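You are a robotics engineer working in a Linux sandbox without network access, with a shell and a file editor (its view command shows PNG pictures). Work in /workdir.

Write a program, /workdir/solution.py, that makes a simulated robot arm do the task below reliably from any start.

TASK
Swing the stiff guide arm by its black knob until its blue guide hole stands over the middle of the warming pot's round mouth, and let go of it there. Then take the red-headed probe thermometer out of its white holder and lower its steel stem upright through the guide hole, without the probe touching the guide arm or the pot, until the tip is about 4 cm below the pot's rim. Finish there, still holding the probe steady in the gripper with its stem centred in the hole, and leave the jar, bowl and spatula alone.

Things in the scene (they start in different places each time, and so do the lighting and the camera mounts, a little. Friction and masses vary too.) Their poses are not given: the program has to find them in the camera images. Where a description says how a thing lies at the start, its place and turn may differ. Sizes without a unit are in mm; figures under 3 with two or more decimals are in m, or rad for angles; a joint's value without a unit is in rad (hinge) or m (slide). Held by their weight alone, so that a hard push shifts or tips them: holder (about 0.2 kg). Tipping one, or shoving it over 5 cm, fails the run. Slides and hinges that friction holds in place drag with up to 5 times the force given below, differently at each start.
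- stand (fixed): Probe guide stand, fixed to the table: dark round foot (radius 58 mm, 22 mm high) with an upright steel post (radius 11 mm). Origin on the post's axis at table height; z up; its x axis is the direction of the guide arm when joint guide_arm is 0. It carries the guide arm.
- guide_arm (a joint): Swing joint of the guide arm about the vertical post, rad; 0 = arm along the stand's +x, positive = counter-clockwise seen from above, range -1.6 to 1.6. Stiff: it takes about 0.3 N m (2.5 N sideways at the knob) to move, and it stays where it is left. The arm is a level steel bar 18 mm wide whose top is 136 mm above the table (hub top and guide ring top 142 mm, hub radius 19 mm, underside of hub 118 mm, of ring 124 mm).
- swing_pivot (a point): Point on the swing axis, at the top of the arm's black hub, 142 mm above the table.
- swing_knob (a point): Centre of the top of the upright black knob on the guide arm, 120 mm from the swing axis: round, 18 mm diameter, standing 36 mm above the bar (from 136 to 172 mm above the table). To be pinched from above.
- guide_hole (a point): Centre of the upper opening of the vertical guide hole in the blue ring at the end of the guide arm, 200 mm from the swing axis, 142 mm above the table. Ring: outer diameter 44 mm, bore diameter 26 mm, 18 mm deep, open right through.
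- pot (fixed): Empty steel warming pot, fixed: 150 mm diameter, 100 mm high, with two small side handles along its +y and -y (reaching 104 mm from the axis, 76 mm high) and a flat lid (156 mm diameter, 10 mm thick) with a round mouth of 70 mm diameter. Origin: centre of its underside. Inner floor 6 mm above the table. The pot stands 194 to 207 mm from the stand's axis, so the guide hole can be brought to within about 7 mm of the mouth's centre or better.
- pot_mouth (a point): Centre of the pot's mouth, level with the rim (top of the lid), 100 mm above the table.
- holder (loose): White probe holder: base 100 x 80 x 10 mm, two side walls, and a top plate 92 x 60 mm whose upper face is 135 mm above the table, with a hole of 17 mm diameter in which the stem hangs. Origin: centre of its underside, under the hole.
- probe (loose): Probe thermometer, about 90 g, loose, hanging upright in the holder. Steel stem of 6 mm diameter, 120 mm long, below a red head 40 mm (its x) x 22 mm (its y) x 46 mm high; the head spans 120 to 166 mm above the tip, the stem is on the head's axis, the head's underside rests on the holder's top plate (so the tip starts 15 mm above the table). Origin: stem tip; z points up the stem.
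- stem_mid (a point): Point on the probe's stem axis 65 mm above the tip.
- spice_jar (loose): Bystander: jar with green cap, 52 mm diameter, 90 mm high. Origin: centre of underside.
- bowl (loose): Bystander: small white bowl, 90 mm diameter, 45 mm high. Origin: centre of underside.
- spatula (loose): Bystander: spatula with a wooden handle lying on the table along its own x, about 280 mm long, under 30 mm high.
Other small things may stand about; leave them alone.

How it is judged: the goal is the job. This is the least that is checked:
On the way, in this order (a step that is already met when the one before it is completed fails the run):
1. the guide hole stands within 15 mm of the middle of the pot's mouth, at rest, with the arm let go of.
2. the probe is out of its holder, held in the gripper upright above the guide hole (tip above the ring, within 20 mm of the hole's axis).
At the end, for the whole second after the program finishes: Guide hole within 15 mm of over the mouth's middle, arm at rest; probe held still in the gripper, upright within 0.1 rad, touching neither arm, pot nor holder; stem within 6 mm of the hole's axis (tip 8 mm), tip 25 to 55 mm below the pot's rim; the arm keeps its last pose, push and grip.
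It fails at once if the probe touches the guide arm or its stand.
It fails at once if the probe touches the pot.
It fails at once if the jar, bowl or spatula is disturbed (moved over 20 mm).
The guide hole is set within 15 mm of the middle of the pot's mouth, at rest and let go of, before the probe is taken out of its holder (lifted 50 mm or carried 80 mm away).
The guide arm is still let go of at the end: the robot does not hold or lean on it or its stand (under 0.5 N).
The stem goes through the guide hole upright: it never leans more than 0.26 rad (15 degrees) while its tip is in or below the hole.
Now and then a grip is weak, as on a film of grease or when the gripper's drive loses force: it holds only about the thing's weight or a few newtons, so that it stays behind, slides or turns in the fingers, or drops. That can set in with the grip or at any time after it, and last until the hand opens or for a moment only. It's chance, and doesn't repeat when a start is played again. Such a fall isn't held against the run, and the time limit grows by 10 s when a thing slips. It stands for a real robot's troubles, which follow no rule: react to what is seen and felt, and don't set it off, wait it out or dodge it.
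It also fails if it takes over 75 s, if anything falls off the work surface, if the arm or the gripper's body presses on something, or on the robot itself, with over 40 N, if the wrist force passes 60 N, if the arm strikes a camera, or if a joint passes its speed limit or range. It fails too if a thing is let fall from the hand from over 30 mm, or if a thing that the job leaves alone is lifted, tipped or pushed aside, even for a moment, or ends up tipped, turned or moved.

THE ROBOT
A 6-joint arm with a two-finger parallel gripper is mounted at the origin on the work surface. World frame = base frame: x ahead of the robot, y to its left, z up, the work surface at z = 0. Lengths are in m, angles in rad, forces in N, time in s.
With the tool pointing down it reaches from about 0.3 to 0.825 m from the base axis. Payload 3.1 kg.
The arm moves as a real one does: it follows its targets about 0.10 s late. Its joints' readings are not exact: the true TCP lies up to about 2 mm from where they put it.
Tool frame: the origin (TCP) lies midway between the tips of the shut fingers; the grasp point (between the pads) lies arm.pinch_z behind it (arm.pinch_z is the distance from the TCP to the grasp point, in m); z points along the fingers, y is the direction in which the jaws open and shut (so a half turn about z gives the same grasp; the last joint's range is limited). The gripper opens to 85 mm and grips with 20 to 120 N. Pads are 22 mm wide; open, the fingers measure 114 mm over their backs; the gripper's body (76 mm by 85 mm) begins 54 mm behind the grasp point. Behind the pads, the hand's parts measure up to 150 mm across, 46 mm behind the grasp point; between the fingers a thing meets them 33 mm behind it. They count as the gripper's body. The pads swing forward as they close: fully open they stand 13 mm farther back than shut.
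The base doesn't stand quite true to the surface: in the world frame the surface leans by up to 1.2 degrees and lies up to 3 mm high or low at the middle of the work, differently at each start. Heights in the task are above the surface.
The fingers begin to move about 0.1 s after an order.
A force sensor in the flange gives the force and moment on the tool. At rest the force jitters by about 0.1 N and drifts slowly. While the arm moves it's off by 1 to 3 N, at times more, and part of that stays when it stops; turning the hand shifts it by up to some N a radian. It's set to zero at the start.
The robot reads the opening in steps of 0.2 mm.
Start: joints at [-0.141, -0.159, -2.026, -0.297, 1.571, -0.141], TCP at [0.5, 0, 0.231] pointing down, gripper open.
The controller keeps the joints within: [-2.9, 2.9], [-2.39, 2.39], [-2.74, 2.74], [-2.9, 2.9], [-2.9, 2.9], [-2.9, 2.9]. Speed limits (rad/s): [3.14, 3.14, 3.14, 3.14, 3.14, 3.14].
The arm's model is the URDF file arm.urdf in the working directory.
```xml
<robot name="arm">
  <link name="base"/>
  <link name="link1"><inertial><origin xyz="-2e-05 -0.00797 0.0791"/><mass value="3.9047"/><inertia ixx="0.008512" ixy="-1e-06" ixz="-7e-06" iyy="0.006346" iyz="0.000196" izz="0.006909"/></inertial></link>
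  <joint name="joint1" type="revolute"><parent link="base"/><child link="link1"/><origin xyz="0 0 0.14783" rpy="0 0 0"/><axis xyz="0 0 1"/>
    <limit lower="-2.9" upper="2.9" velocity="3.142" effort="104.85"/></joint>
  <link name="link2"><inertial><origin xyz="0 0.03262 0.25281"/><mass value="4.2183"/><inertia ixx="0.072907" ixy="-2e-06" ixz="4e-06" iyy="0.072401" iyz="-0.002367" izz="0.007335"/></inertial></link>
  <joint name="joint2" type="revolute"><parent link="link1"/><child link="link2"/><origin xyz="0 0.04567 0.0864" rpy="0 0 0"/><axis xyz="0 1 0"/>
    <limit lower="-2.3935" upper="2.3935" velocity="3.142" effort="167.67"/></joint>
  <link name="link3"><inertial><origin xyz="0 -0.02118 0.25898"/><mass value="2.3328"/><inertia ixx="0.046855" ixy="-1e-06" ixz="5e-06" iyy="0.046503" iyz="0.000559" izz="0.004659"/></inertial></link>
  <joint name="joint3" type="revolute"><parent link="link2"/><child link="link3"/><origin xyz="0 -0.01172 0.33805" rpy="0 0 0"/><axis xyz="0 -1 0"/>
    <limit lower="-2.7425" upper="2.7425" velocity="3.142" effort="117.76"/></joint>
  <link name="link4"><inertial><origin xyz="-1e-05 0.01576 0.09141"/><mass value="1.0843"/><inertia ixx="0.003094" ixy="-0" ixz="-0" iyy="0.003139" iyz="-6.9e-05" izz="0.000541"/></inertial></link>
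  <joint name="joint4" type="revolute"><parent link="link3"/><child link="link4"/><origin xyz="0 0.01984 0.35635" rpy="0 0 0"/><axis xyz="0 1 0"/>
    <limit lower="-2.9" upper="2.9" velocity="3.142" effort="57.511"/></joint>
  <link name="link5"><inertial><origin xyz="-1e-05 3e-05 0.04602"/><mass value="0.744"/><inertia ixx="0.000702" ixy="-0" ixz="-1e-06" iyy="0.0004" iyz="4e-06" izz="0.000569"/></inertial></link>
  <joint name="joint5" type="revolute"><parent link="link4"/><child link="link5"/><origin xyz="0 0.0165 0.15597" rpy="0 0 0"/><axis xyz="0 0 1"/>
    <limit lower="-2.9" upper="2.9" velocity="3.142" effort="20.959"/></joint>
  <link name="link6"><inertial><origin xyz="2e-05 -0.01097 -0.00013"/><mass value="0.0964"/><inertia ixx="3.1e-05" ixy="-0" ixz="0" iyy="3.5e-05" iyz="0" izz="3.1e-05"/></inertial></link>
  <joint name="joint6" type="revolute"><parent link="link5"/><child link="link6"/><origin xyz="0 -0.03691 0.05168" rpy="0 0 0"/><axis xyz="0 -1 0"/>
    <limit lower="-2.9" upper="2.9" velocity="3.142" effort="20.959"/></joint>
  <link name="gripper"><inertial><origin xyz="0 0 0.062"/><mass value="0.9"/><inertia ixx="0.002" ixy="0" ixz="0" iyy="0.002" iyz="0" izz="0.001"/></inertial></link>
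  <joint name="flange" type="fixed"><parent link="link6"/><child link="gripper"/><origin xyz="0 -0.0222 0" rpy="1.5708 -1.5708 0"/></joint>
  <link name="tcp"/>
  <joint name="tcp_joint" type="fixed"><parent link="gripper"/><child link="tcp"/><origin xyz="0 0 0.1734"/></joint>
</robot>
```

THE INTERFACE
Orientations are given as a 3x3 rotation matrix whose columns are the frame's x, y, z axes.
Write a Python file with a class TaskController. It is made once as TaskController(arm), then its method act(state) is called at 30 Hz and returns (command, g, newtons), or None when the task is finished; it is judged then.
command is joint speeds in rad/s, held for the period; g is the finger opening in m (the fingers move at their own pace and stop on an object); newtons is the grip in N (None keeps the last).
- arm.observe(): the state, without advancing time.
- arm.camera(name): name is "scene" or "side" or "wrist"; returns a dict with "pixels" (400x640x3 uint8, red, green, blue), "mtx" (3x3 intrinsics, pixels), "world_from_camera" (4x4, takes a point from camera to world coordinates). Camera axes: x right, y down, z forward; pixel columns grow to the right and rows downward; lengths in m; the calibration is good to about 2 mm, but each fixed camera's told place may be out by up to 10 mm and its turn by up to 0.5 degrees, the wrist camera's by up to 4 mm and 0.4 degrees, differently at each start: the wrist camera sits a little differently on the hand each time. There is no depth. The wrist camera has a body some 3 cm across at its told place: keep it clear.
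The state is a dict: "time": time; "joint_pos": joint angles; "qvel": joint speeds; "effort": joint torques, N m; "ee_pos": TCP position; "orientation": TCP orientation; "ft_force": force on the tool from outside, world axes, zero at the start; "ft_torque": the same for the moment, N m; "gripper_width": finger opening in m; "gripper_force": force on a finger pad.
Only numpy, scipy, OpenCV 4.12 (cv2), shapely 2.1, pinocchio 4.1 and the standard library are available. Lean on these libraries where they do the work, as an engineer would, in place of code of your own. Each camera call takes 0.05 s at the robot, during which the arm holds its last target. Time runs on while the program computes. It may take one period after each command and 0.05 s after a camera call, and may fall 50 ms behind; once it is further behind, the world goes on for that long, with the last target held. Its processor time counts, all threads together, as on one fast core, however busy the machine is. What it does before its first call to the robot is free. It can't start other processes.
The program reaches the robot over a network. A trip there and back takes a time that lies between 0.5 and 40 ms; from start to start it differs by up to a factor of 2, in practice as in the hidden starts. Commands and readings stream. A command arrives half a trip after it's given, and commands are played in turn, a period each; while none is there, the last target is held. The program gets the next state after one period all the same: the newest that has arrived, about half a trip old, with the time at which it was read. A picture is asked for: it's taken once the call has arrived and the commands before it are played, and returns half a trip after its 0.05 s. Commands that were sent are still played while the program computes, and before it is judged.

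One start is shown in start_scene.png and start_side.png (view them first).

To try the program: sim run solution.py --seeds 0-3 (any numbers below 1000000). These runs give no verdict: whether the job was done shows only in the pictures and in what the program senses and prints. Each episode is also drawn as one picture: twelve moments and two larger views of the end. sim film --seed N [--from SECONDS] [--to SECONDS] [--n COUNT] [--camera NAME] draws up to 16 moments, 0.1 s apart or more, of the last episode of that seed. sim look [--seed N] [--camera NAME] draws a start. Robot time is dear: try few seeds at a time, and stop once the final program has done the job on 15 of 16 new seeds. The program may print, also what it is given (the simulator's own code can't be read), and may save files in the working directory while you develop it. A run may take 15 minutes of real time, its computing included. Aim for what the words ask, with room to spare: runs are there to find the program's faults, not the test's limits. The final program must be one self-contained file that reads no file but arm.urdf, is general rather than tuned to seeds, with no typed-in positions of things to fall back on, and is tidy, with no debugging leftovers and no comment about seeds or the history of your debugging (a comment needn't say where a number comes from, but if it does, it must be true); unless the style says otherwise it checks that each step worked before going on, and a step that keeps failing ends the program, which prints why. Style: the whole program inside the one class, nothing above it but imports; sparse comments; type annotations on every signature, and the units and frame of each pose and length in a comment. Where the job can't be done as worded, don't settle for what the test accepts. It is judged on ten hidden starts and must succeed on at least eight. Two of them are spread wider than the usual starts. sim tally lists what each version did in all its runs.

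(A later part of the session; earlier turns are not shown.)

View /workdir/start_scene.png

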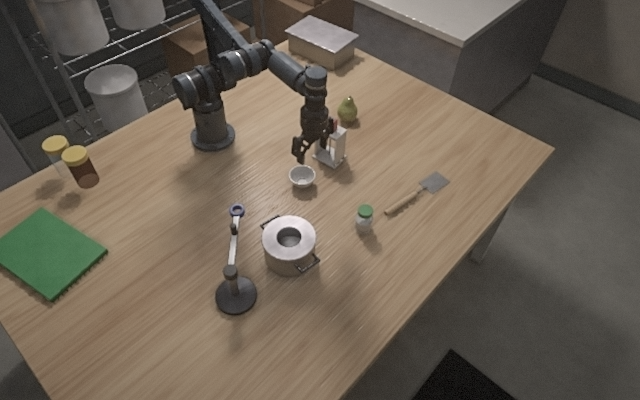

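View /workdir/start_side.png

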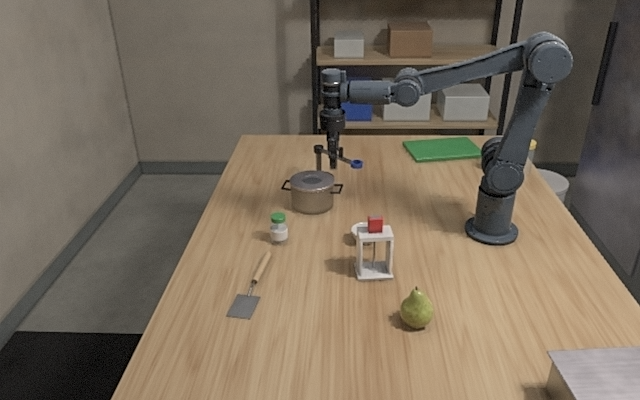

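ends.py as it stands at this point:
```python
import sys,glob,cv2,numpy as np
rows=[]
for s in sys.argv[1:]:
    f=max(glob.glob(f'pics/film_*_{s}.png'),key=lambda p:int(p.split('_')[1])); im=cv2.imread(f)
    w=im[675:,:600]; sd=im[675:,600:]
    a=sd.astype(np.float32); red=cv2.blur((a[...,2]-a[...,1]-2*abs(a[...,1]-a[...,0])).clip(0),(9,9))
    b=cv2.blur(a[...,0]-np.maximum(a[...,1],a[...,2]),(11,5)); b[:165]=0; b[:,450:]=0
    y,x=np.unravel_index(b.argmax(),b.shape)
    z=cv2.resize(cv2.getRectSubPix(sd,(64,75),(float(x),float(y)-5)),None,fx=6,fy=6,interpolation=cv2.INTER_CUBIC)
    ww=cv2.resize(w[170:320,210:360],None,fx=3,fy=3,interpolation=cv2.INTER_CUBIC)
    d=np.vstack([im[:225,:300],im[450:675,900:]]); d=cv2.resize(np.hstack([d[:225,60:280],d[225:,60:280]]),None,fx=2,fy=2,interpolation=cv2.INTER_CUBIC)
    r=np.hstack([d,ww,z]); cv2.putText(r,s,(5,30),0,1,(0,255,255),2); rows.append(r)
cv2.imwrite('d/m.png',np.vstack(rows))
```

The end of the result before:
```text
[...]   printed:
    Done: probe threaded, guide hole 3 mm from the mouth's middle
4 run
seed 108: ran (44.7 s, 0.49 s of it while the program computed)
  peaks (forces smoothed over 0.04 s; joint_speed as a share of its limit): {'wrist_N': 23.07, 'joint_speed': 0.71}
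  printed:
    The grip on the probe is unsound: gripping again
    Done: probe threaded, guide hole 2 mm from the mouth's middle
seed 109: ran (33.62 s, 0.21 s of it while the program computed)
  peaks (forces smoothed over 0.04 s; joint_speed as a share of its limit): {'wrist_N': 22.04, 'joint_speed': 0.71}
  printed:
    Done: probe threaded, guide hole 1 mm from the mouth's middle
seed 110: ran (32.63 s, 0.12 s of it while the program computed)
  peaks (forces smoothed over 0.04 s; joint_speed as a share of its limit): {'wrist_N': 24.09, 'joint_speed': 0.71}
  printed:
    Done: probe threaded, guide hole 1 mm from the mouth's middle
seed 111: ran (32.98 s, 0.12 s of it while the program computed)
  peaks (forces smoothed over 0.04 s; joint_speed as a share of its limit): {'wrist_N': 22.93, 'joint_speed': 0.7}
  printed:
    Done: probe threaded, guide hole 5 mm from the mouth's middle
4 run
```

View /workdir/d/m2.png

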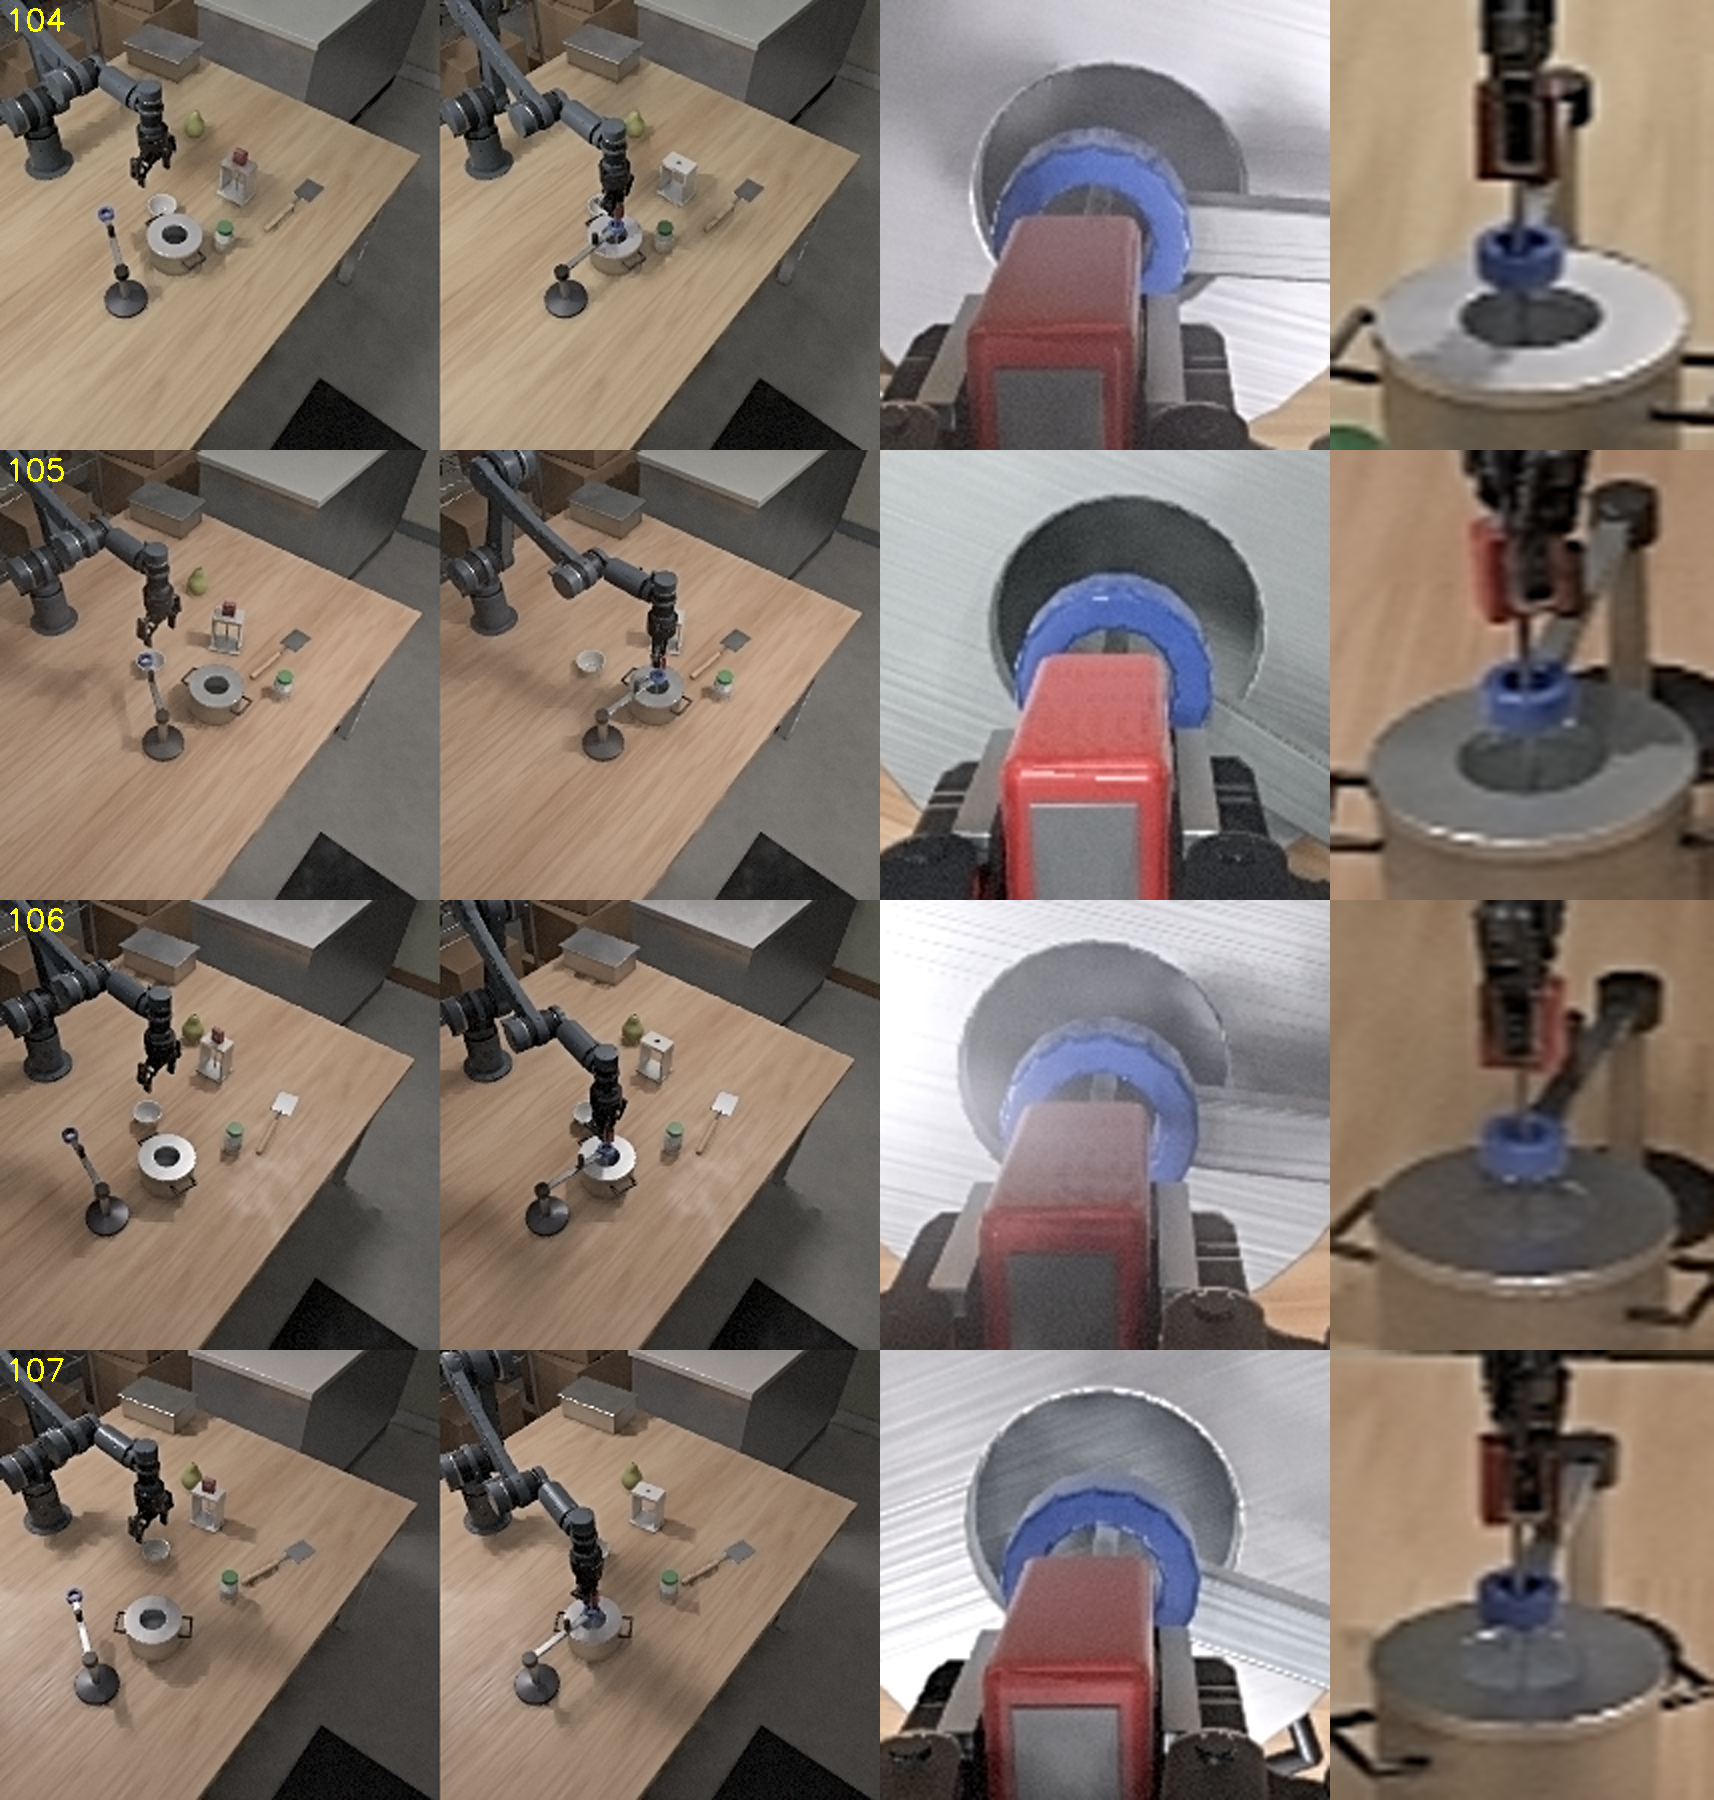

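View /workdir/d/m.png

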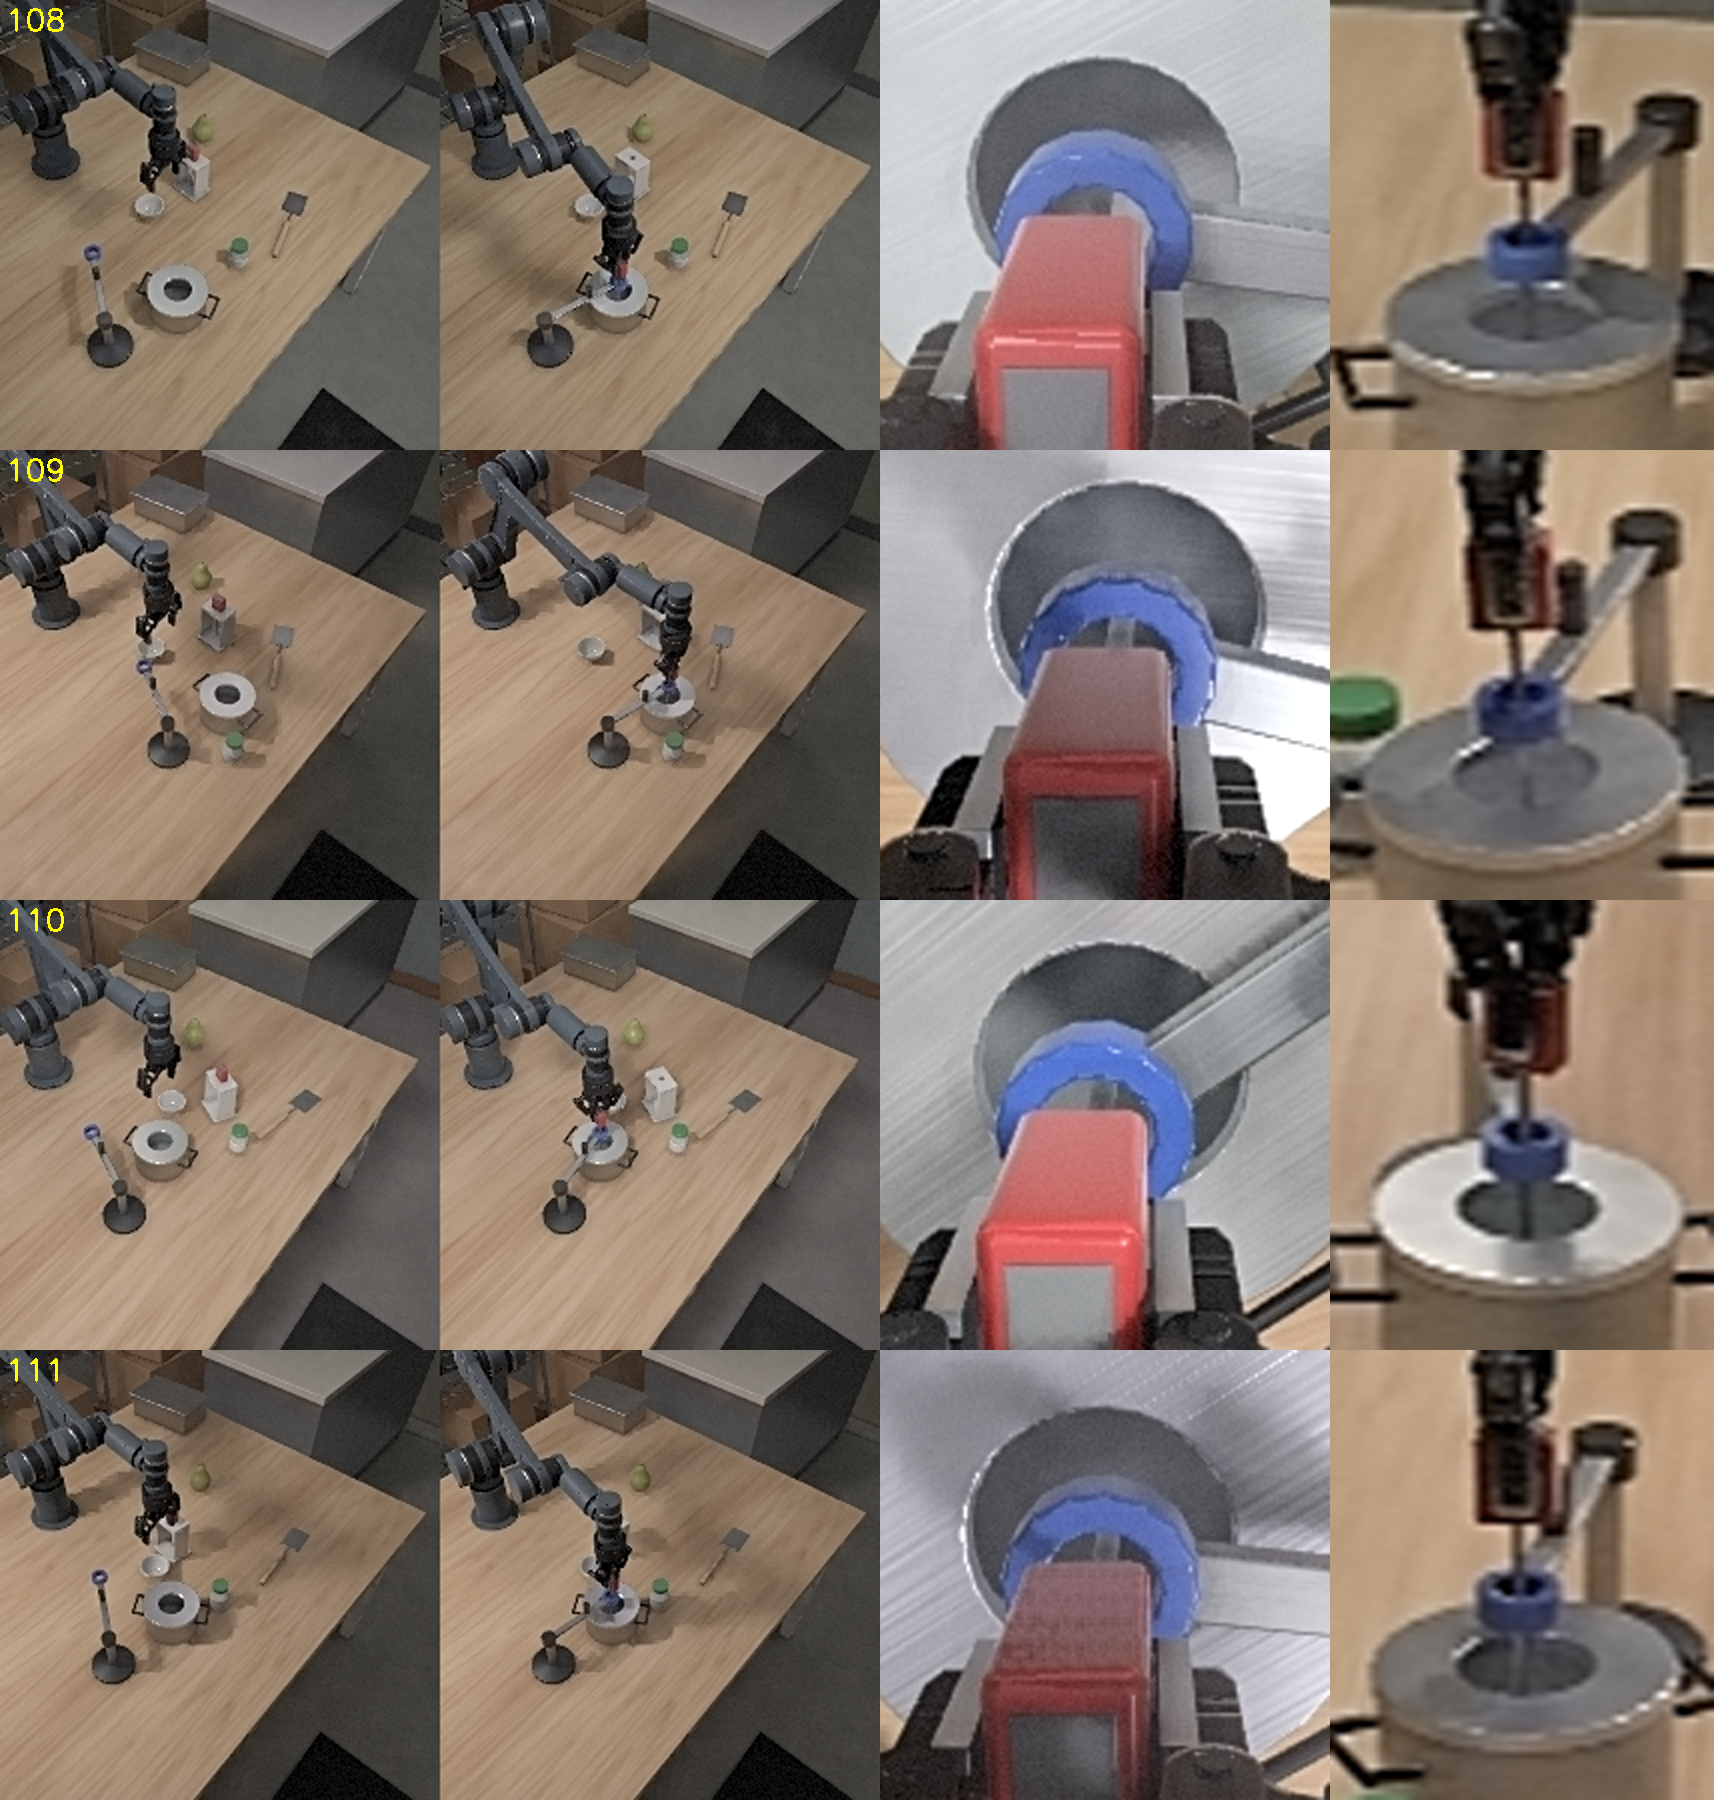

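```bash
cd /workdir; sim run solution.py --seeds 112-115 | grep -v drawn; python3 ends.py 112 113 114 115; a=$(sim film --seed 108 --from 21 --to 32 --n 12 --camera wrist | awk '{print $2}'); cp $a d/f108.png; a=$(sim film --seed 101 --from 9 --to 25 --n 12 --camera wrist| awk '{print $2}'); cp $a d/f101.png; sim tally solution.py
```

View /workdir/d/m.png

View /workdir/d/f108.png

View /workdir/d/f101.png

```text
seed 112: ran (33.78 s, 0.2 s of it while the program computed)
  peaks (forces smoothed over 0.04 s; joint_speed as a share of its limit): {'wrist_N': 18.53, 'joint_speed': 0.71}
  printed:
    Done: probe threaded, guide hole 5 mm from the mouth's middle
seed 113: ran (56.08 s, 0.38 s of it while the program computed)
  peaks (forces smoothed over 0.04 s; joint_speed as a share of its limit): {'wrist_N': 29.0, 'joint_speed': 0.71}
  printed:
    The grip on the probe is unsound: gripping again
    Done: probe threaded, guide hole 3 mm from the mouth's middle
seed 114: ran (32.38 s, 0.12 s of it while the program computed)
  peaks (forces smoothed over 0.04 s; joint_speed as a share of its limit): {'wrist_N': 28.94, 'joint_speed': 0.71}
  printed:
    Done: probe threaded, guide hole 2 mm from the mouth's middle
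seed 115: ran (48.21 s, 0.49 s of it while the program computed)
  peaks (forces smoothed over 0.04 s; joint_speed as a share of its limit): {'wrist_N': 19.37, 'joint_speed': 0.7}
  printed:
    The grip on the probe is unsound: gripping again
    Done: probe threaded, guide hole 2 mm from the mouth's middle
4 run
versions 1-3: 6 runs
version 4, dev.py: 3 runs, on seeds 1-2,9; peak wrist force 25 N, highest fall 0 mm, largest shift of a thing to be left alone 1 mm
version 5, dev.py: 4 runs, on seeds 1-2,4,10; peak wrist force 28 N, highest fall 0 mm, largest shift of a thing to be left alone 1 mm
version 6, inj_slide.py: 1 runs, on seeds 4; peak wrist force 17 N, highest fall 2 mm, largest shift of a thing to be left alone 1 mm
version 7, inj_drop.py: 1 runs, on seeds 3; peak wrist force 12 N, highest fall 166 mm, largest shift of a thing to be left alone 0 mm
version 8, inj_drop.py: 1 runs, on seeds 5; peak wrist force 26 N, highest fall 50 mm, largest shift of a thing to be left alone 1 mm
version 9, inj_ring.py: 1 runs, on seeds 6; peak wrist force 14 N, highest fall 0 mm, largest shift of a thing to be left alone 1 mm
version 10, inj_knob.py: 1 runs, on seeds 7; peak wrist force 15 N, highest fall 0 mm, largest shift of a thing to be left alone 0 mm
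version 11, inj_stay.py: 1 runs, on seeds 8; peak wrist force 31 N, highest fall 1 mm, largest shift of a thing to be left alone 1 mm
version 12, inj_drop.py: 1 runs, on seeds 5; peak wrist force 26 N, highest fall 115 mm, largest shift of a thing to be left alone 1 mm
version 13, inj_ring.py: 1 runs, on seeds 6; peak wrist force 14 N, highest fall 111 mm, largest shift of a thing to be left alone 1 mm
version 14, inj_drop.py: 2 runs, on seeds 5,11; peak wrist force 33 N, highest fall 301 mm, largest shift of a thing to be left alone 1 mm
version 15, solution.py as it stands: 16 runs, on seeds 100-115; peak wrist force 29 N, highest fall 0 mm, largest shift of a thing to be left alone 1 mm
```

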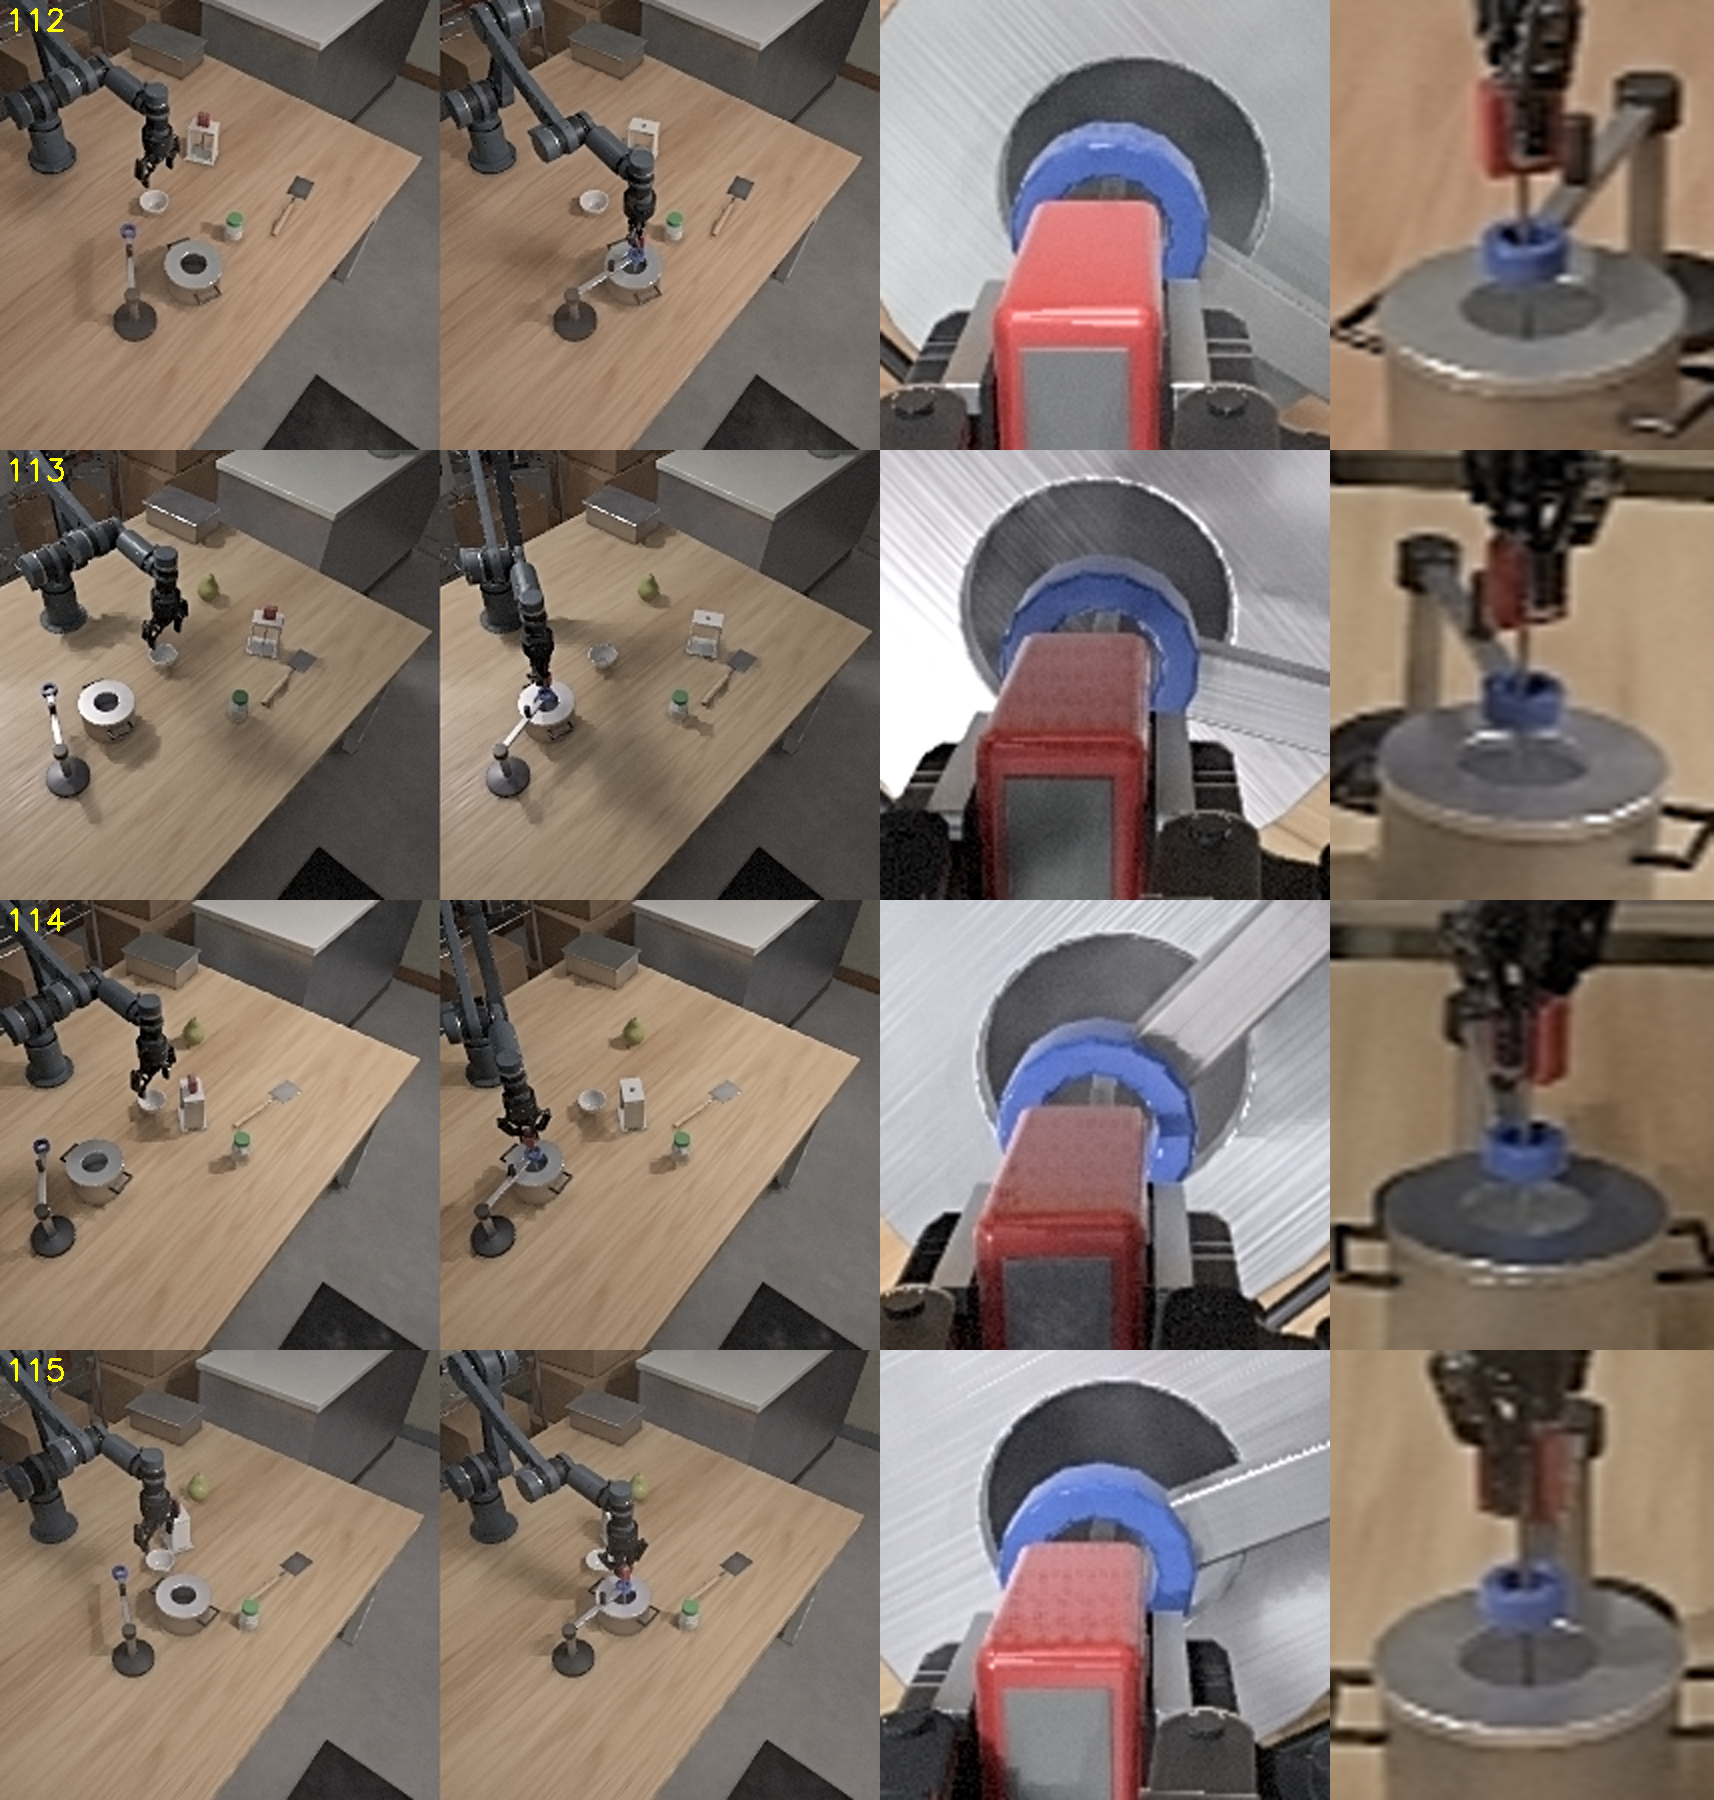

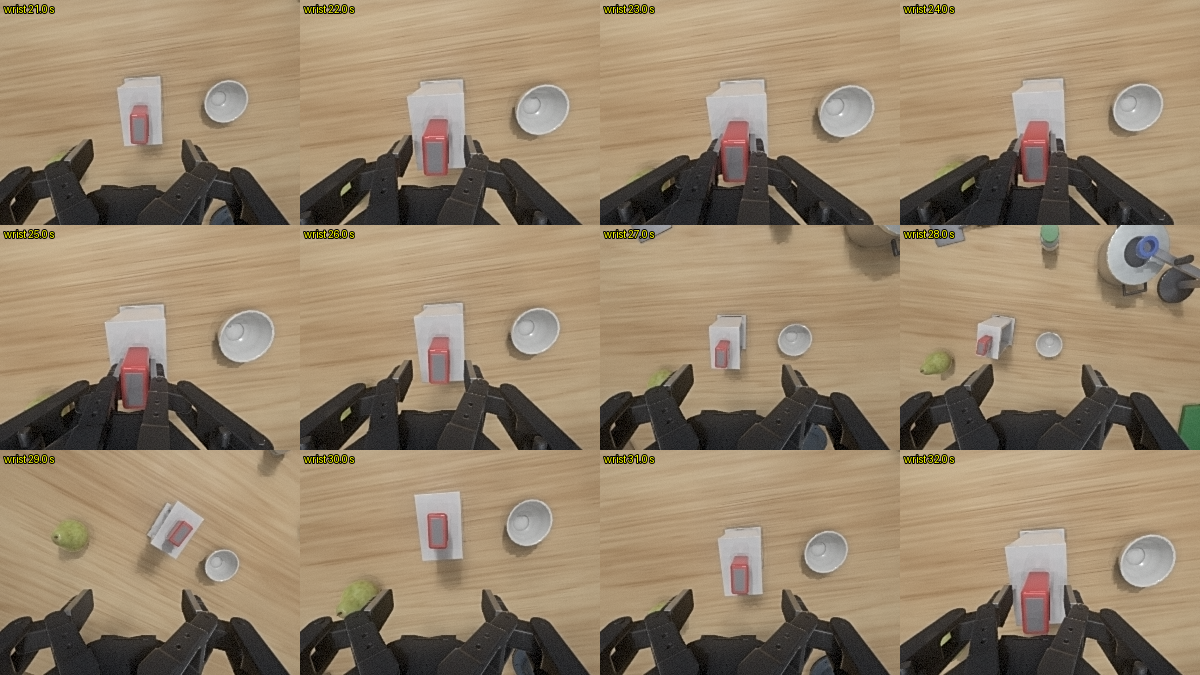

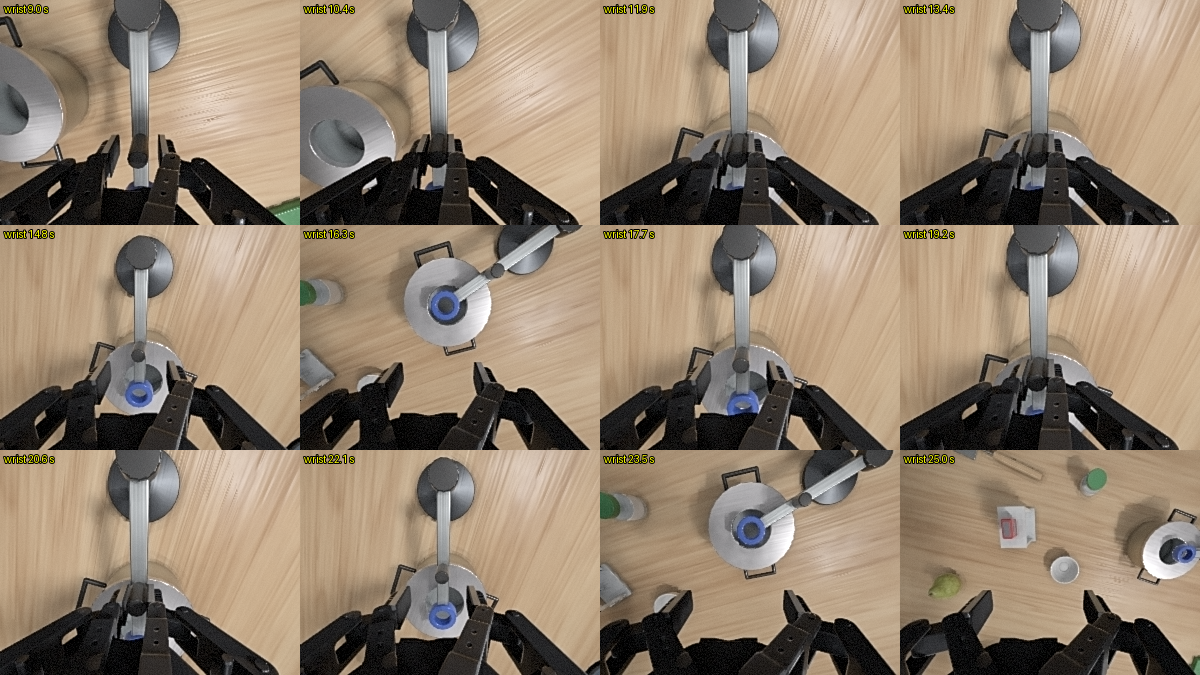

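```bash
cd /workdir; cat > strip.py <<'E'
import subprocess,cv2,numpy as np
rows=[]
for s,t0,t1 in ((108,22.9,25.0),(115,21.6,28.6),(113,23,37)):
    row=[]; ts=np.linspace(t0,t1,8)
    for k in (0,4):
        p=subprocess.run(f'sim film --seed {s} --from {ts[k]:.2f} --to {ts[k+3]:.2f} --n 4 --camera wrist',shell=True,capture_output=True,text=True).stdout.split()[1]
        im=cv2.imread(p)
        for j in range(4):
            f=im[j//2*450:j//2*450+450,j%2*600:j%2*600+600]
            c=cv2.resize(f[200:380,235:315],None,fx=3,fy=3,interpolation=cv2.INTER_CUBIC); cv2.putText(c,f'{s} {ts[k+j]:.1f}',(3,20),0,.7,(0,255,255),2); row.append(c)
    rows.append(np.hstack(row))
cv2.imwrite('d/m.png',np.vstack(rows))
E
python3 strip.py
```

View /workdir/d/m.png

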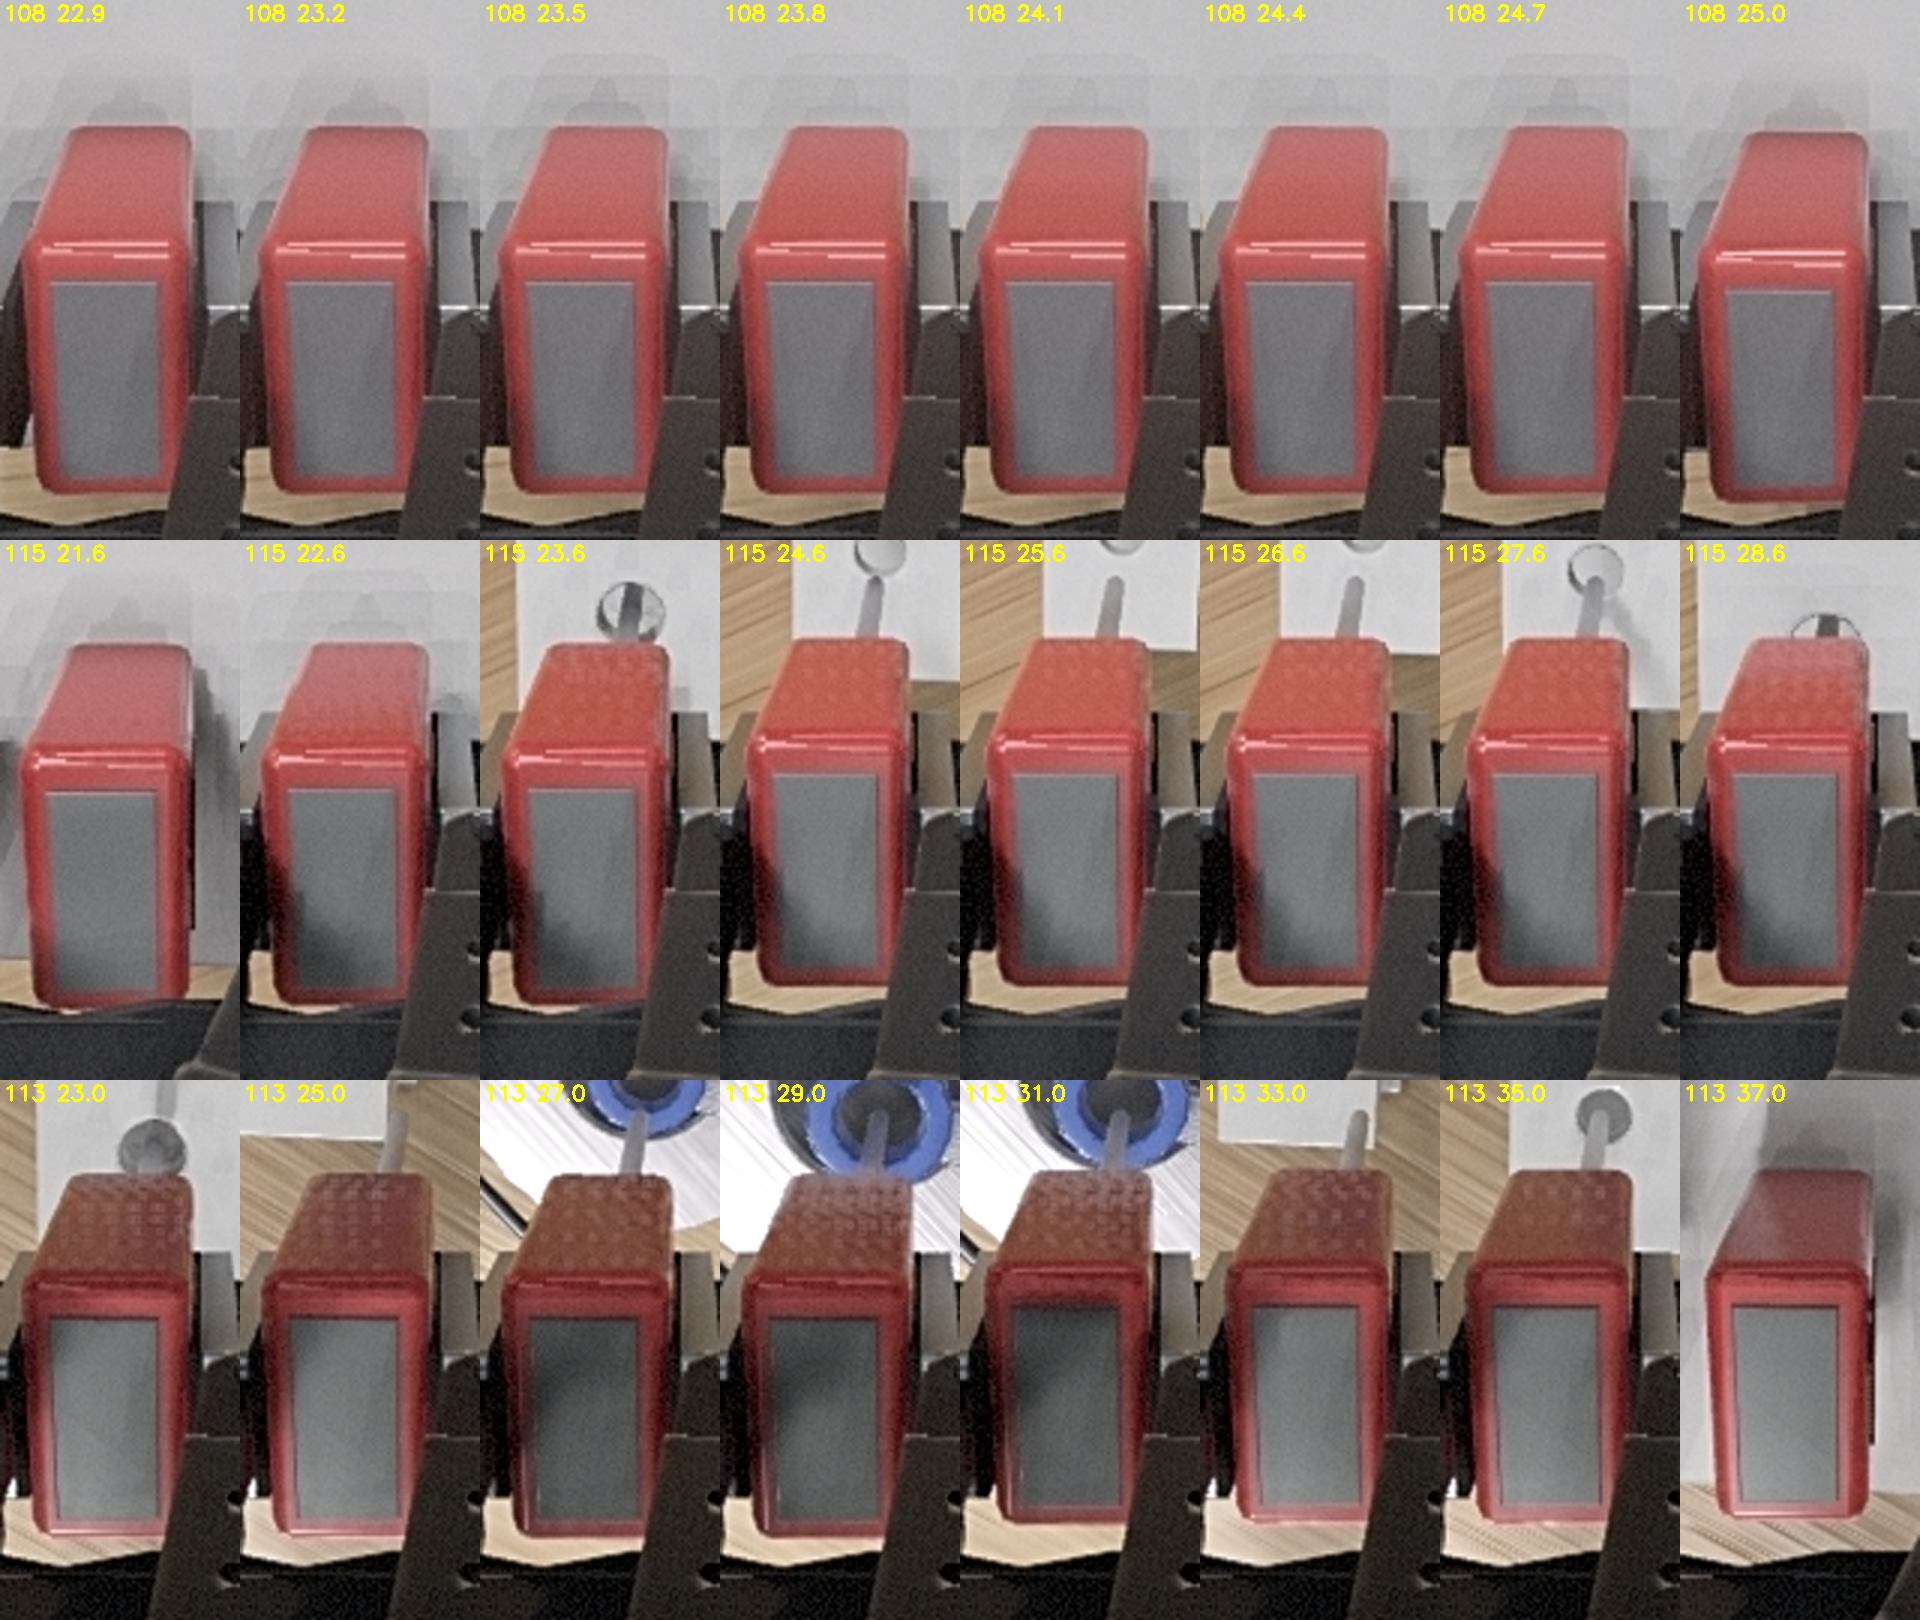

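```bash
cd /workdir; rm -rf d __pycache__ a[1-8].py v.py v2.py edit[123].py ed.py inj*.py dev.py devtail.py show.py strip.py ends.py collect.py probe0.py; ls; sim tally solution.py | tail -1
```

```text
arm.urdf
pics
solution.py
start_scene.png
start_side.png
version 15, solution.py as it stands: 16 runs, on seeds 100-115; peak wrist force 29 N, highest fall 0 mm, largest shift of a thing to be left alone 1 mm
```

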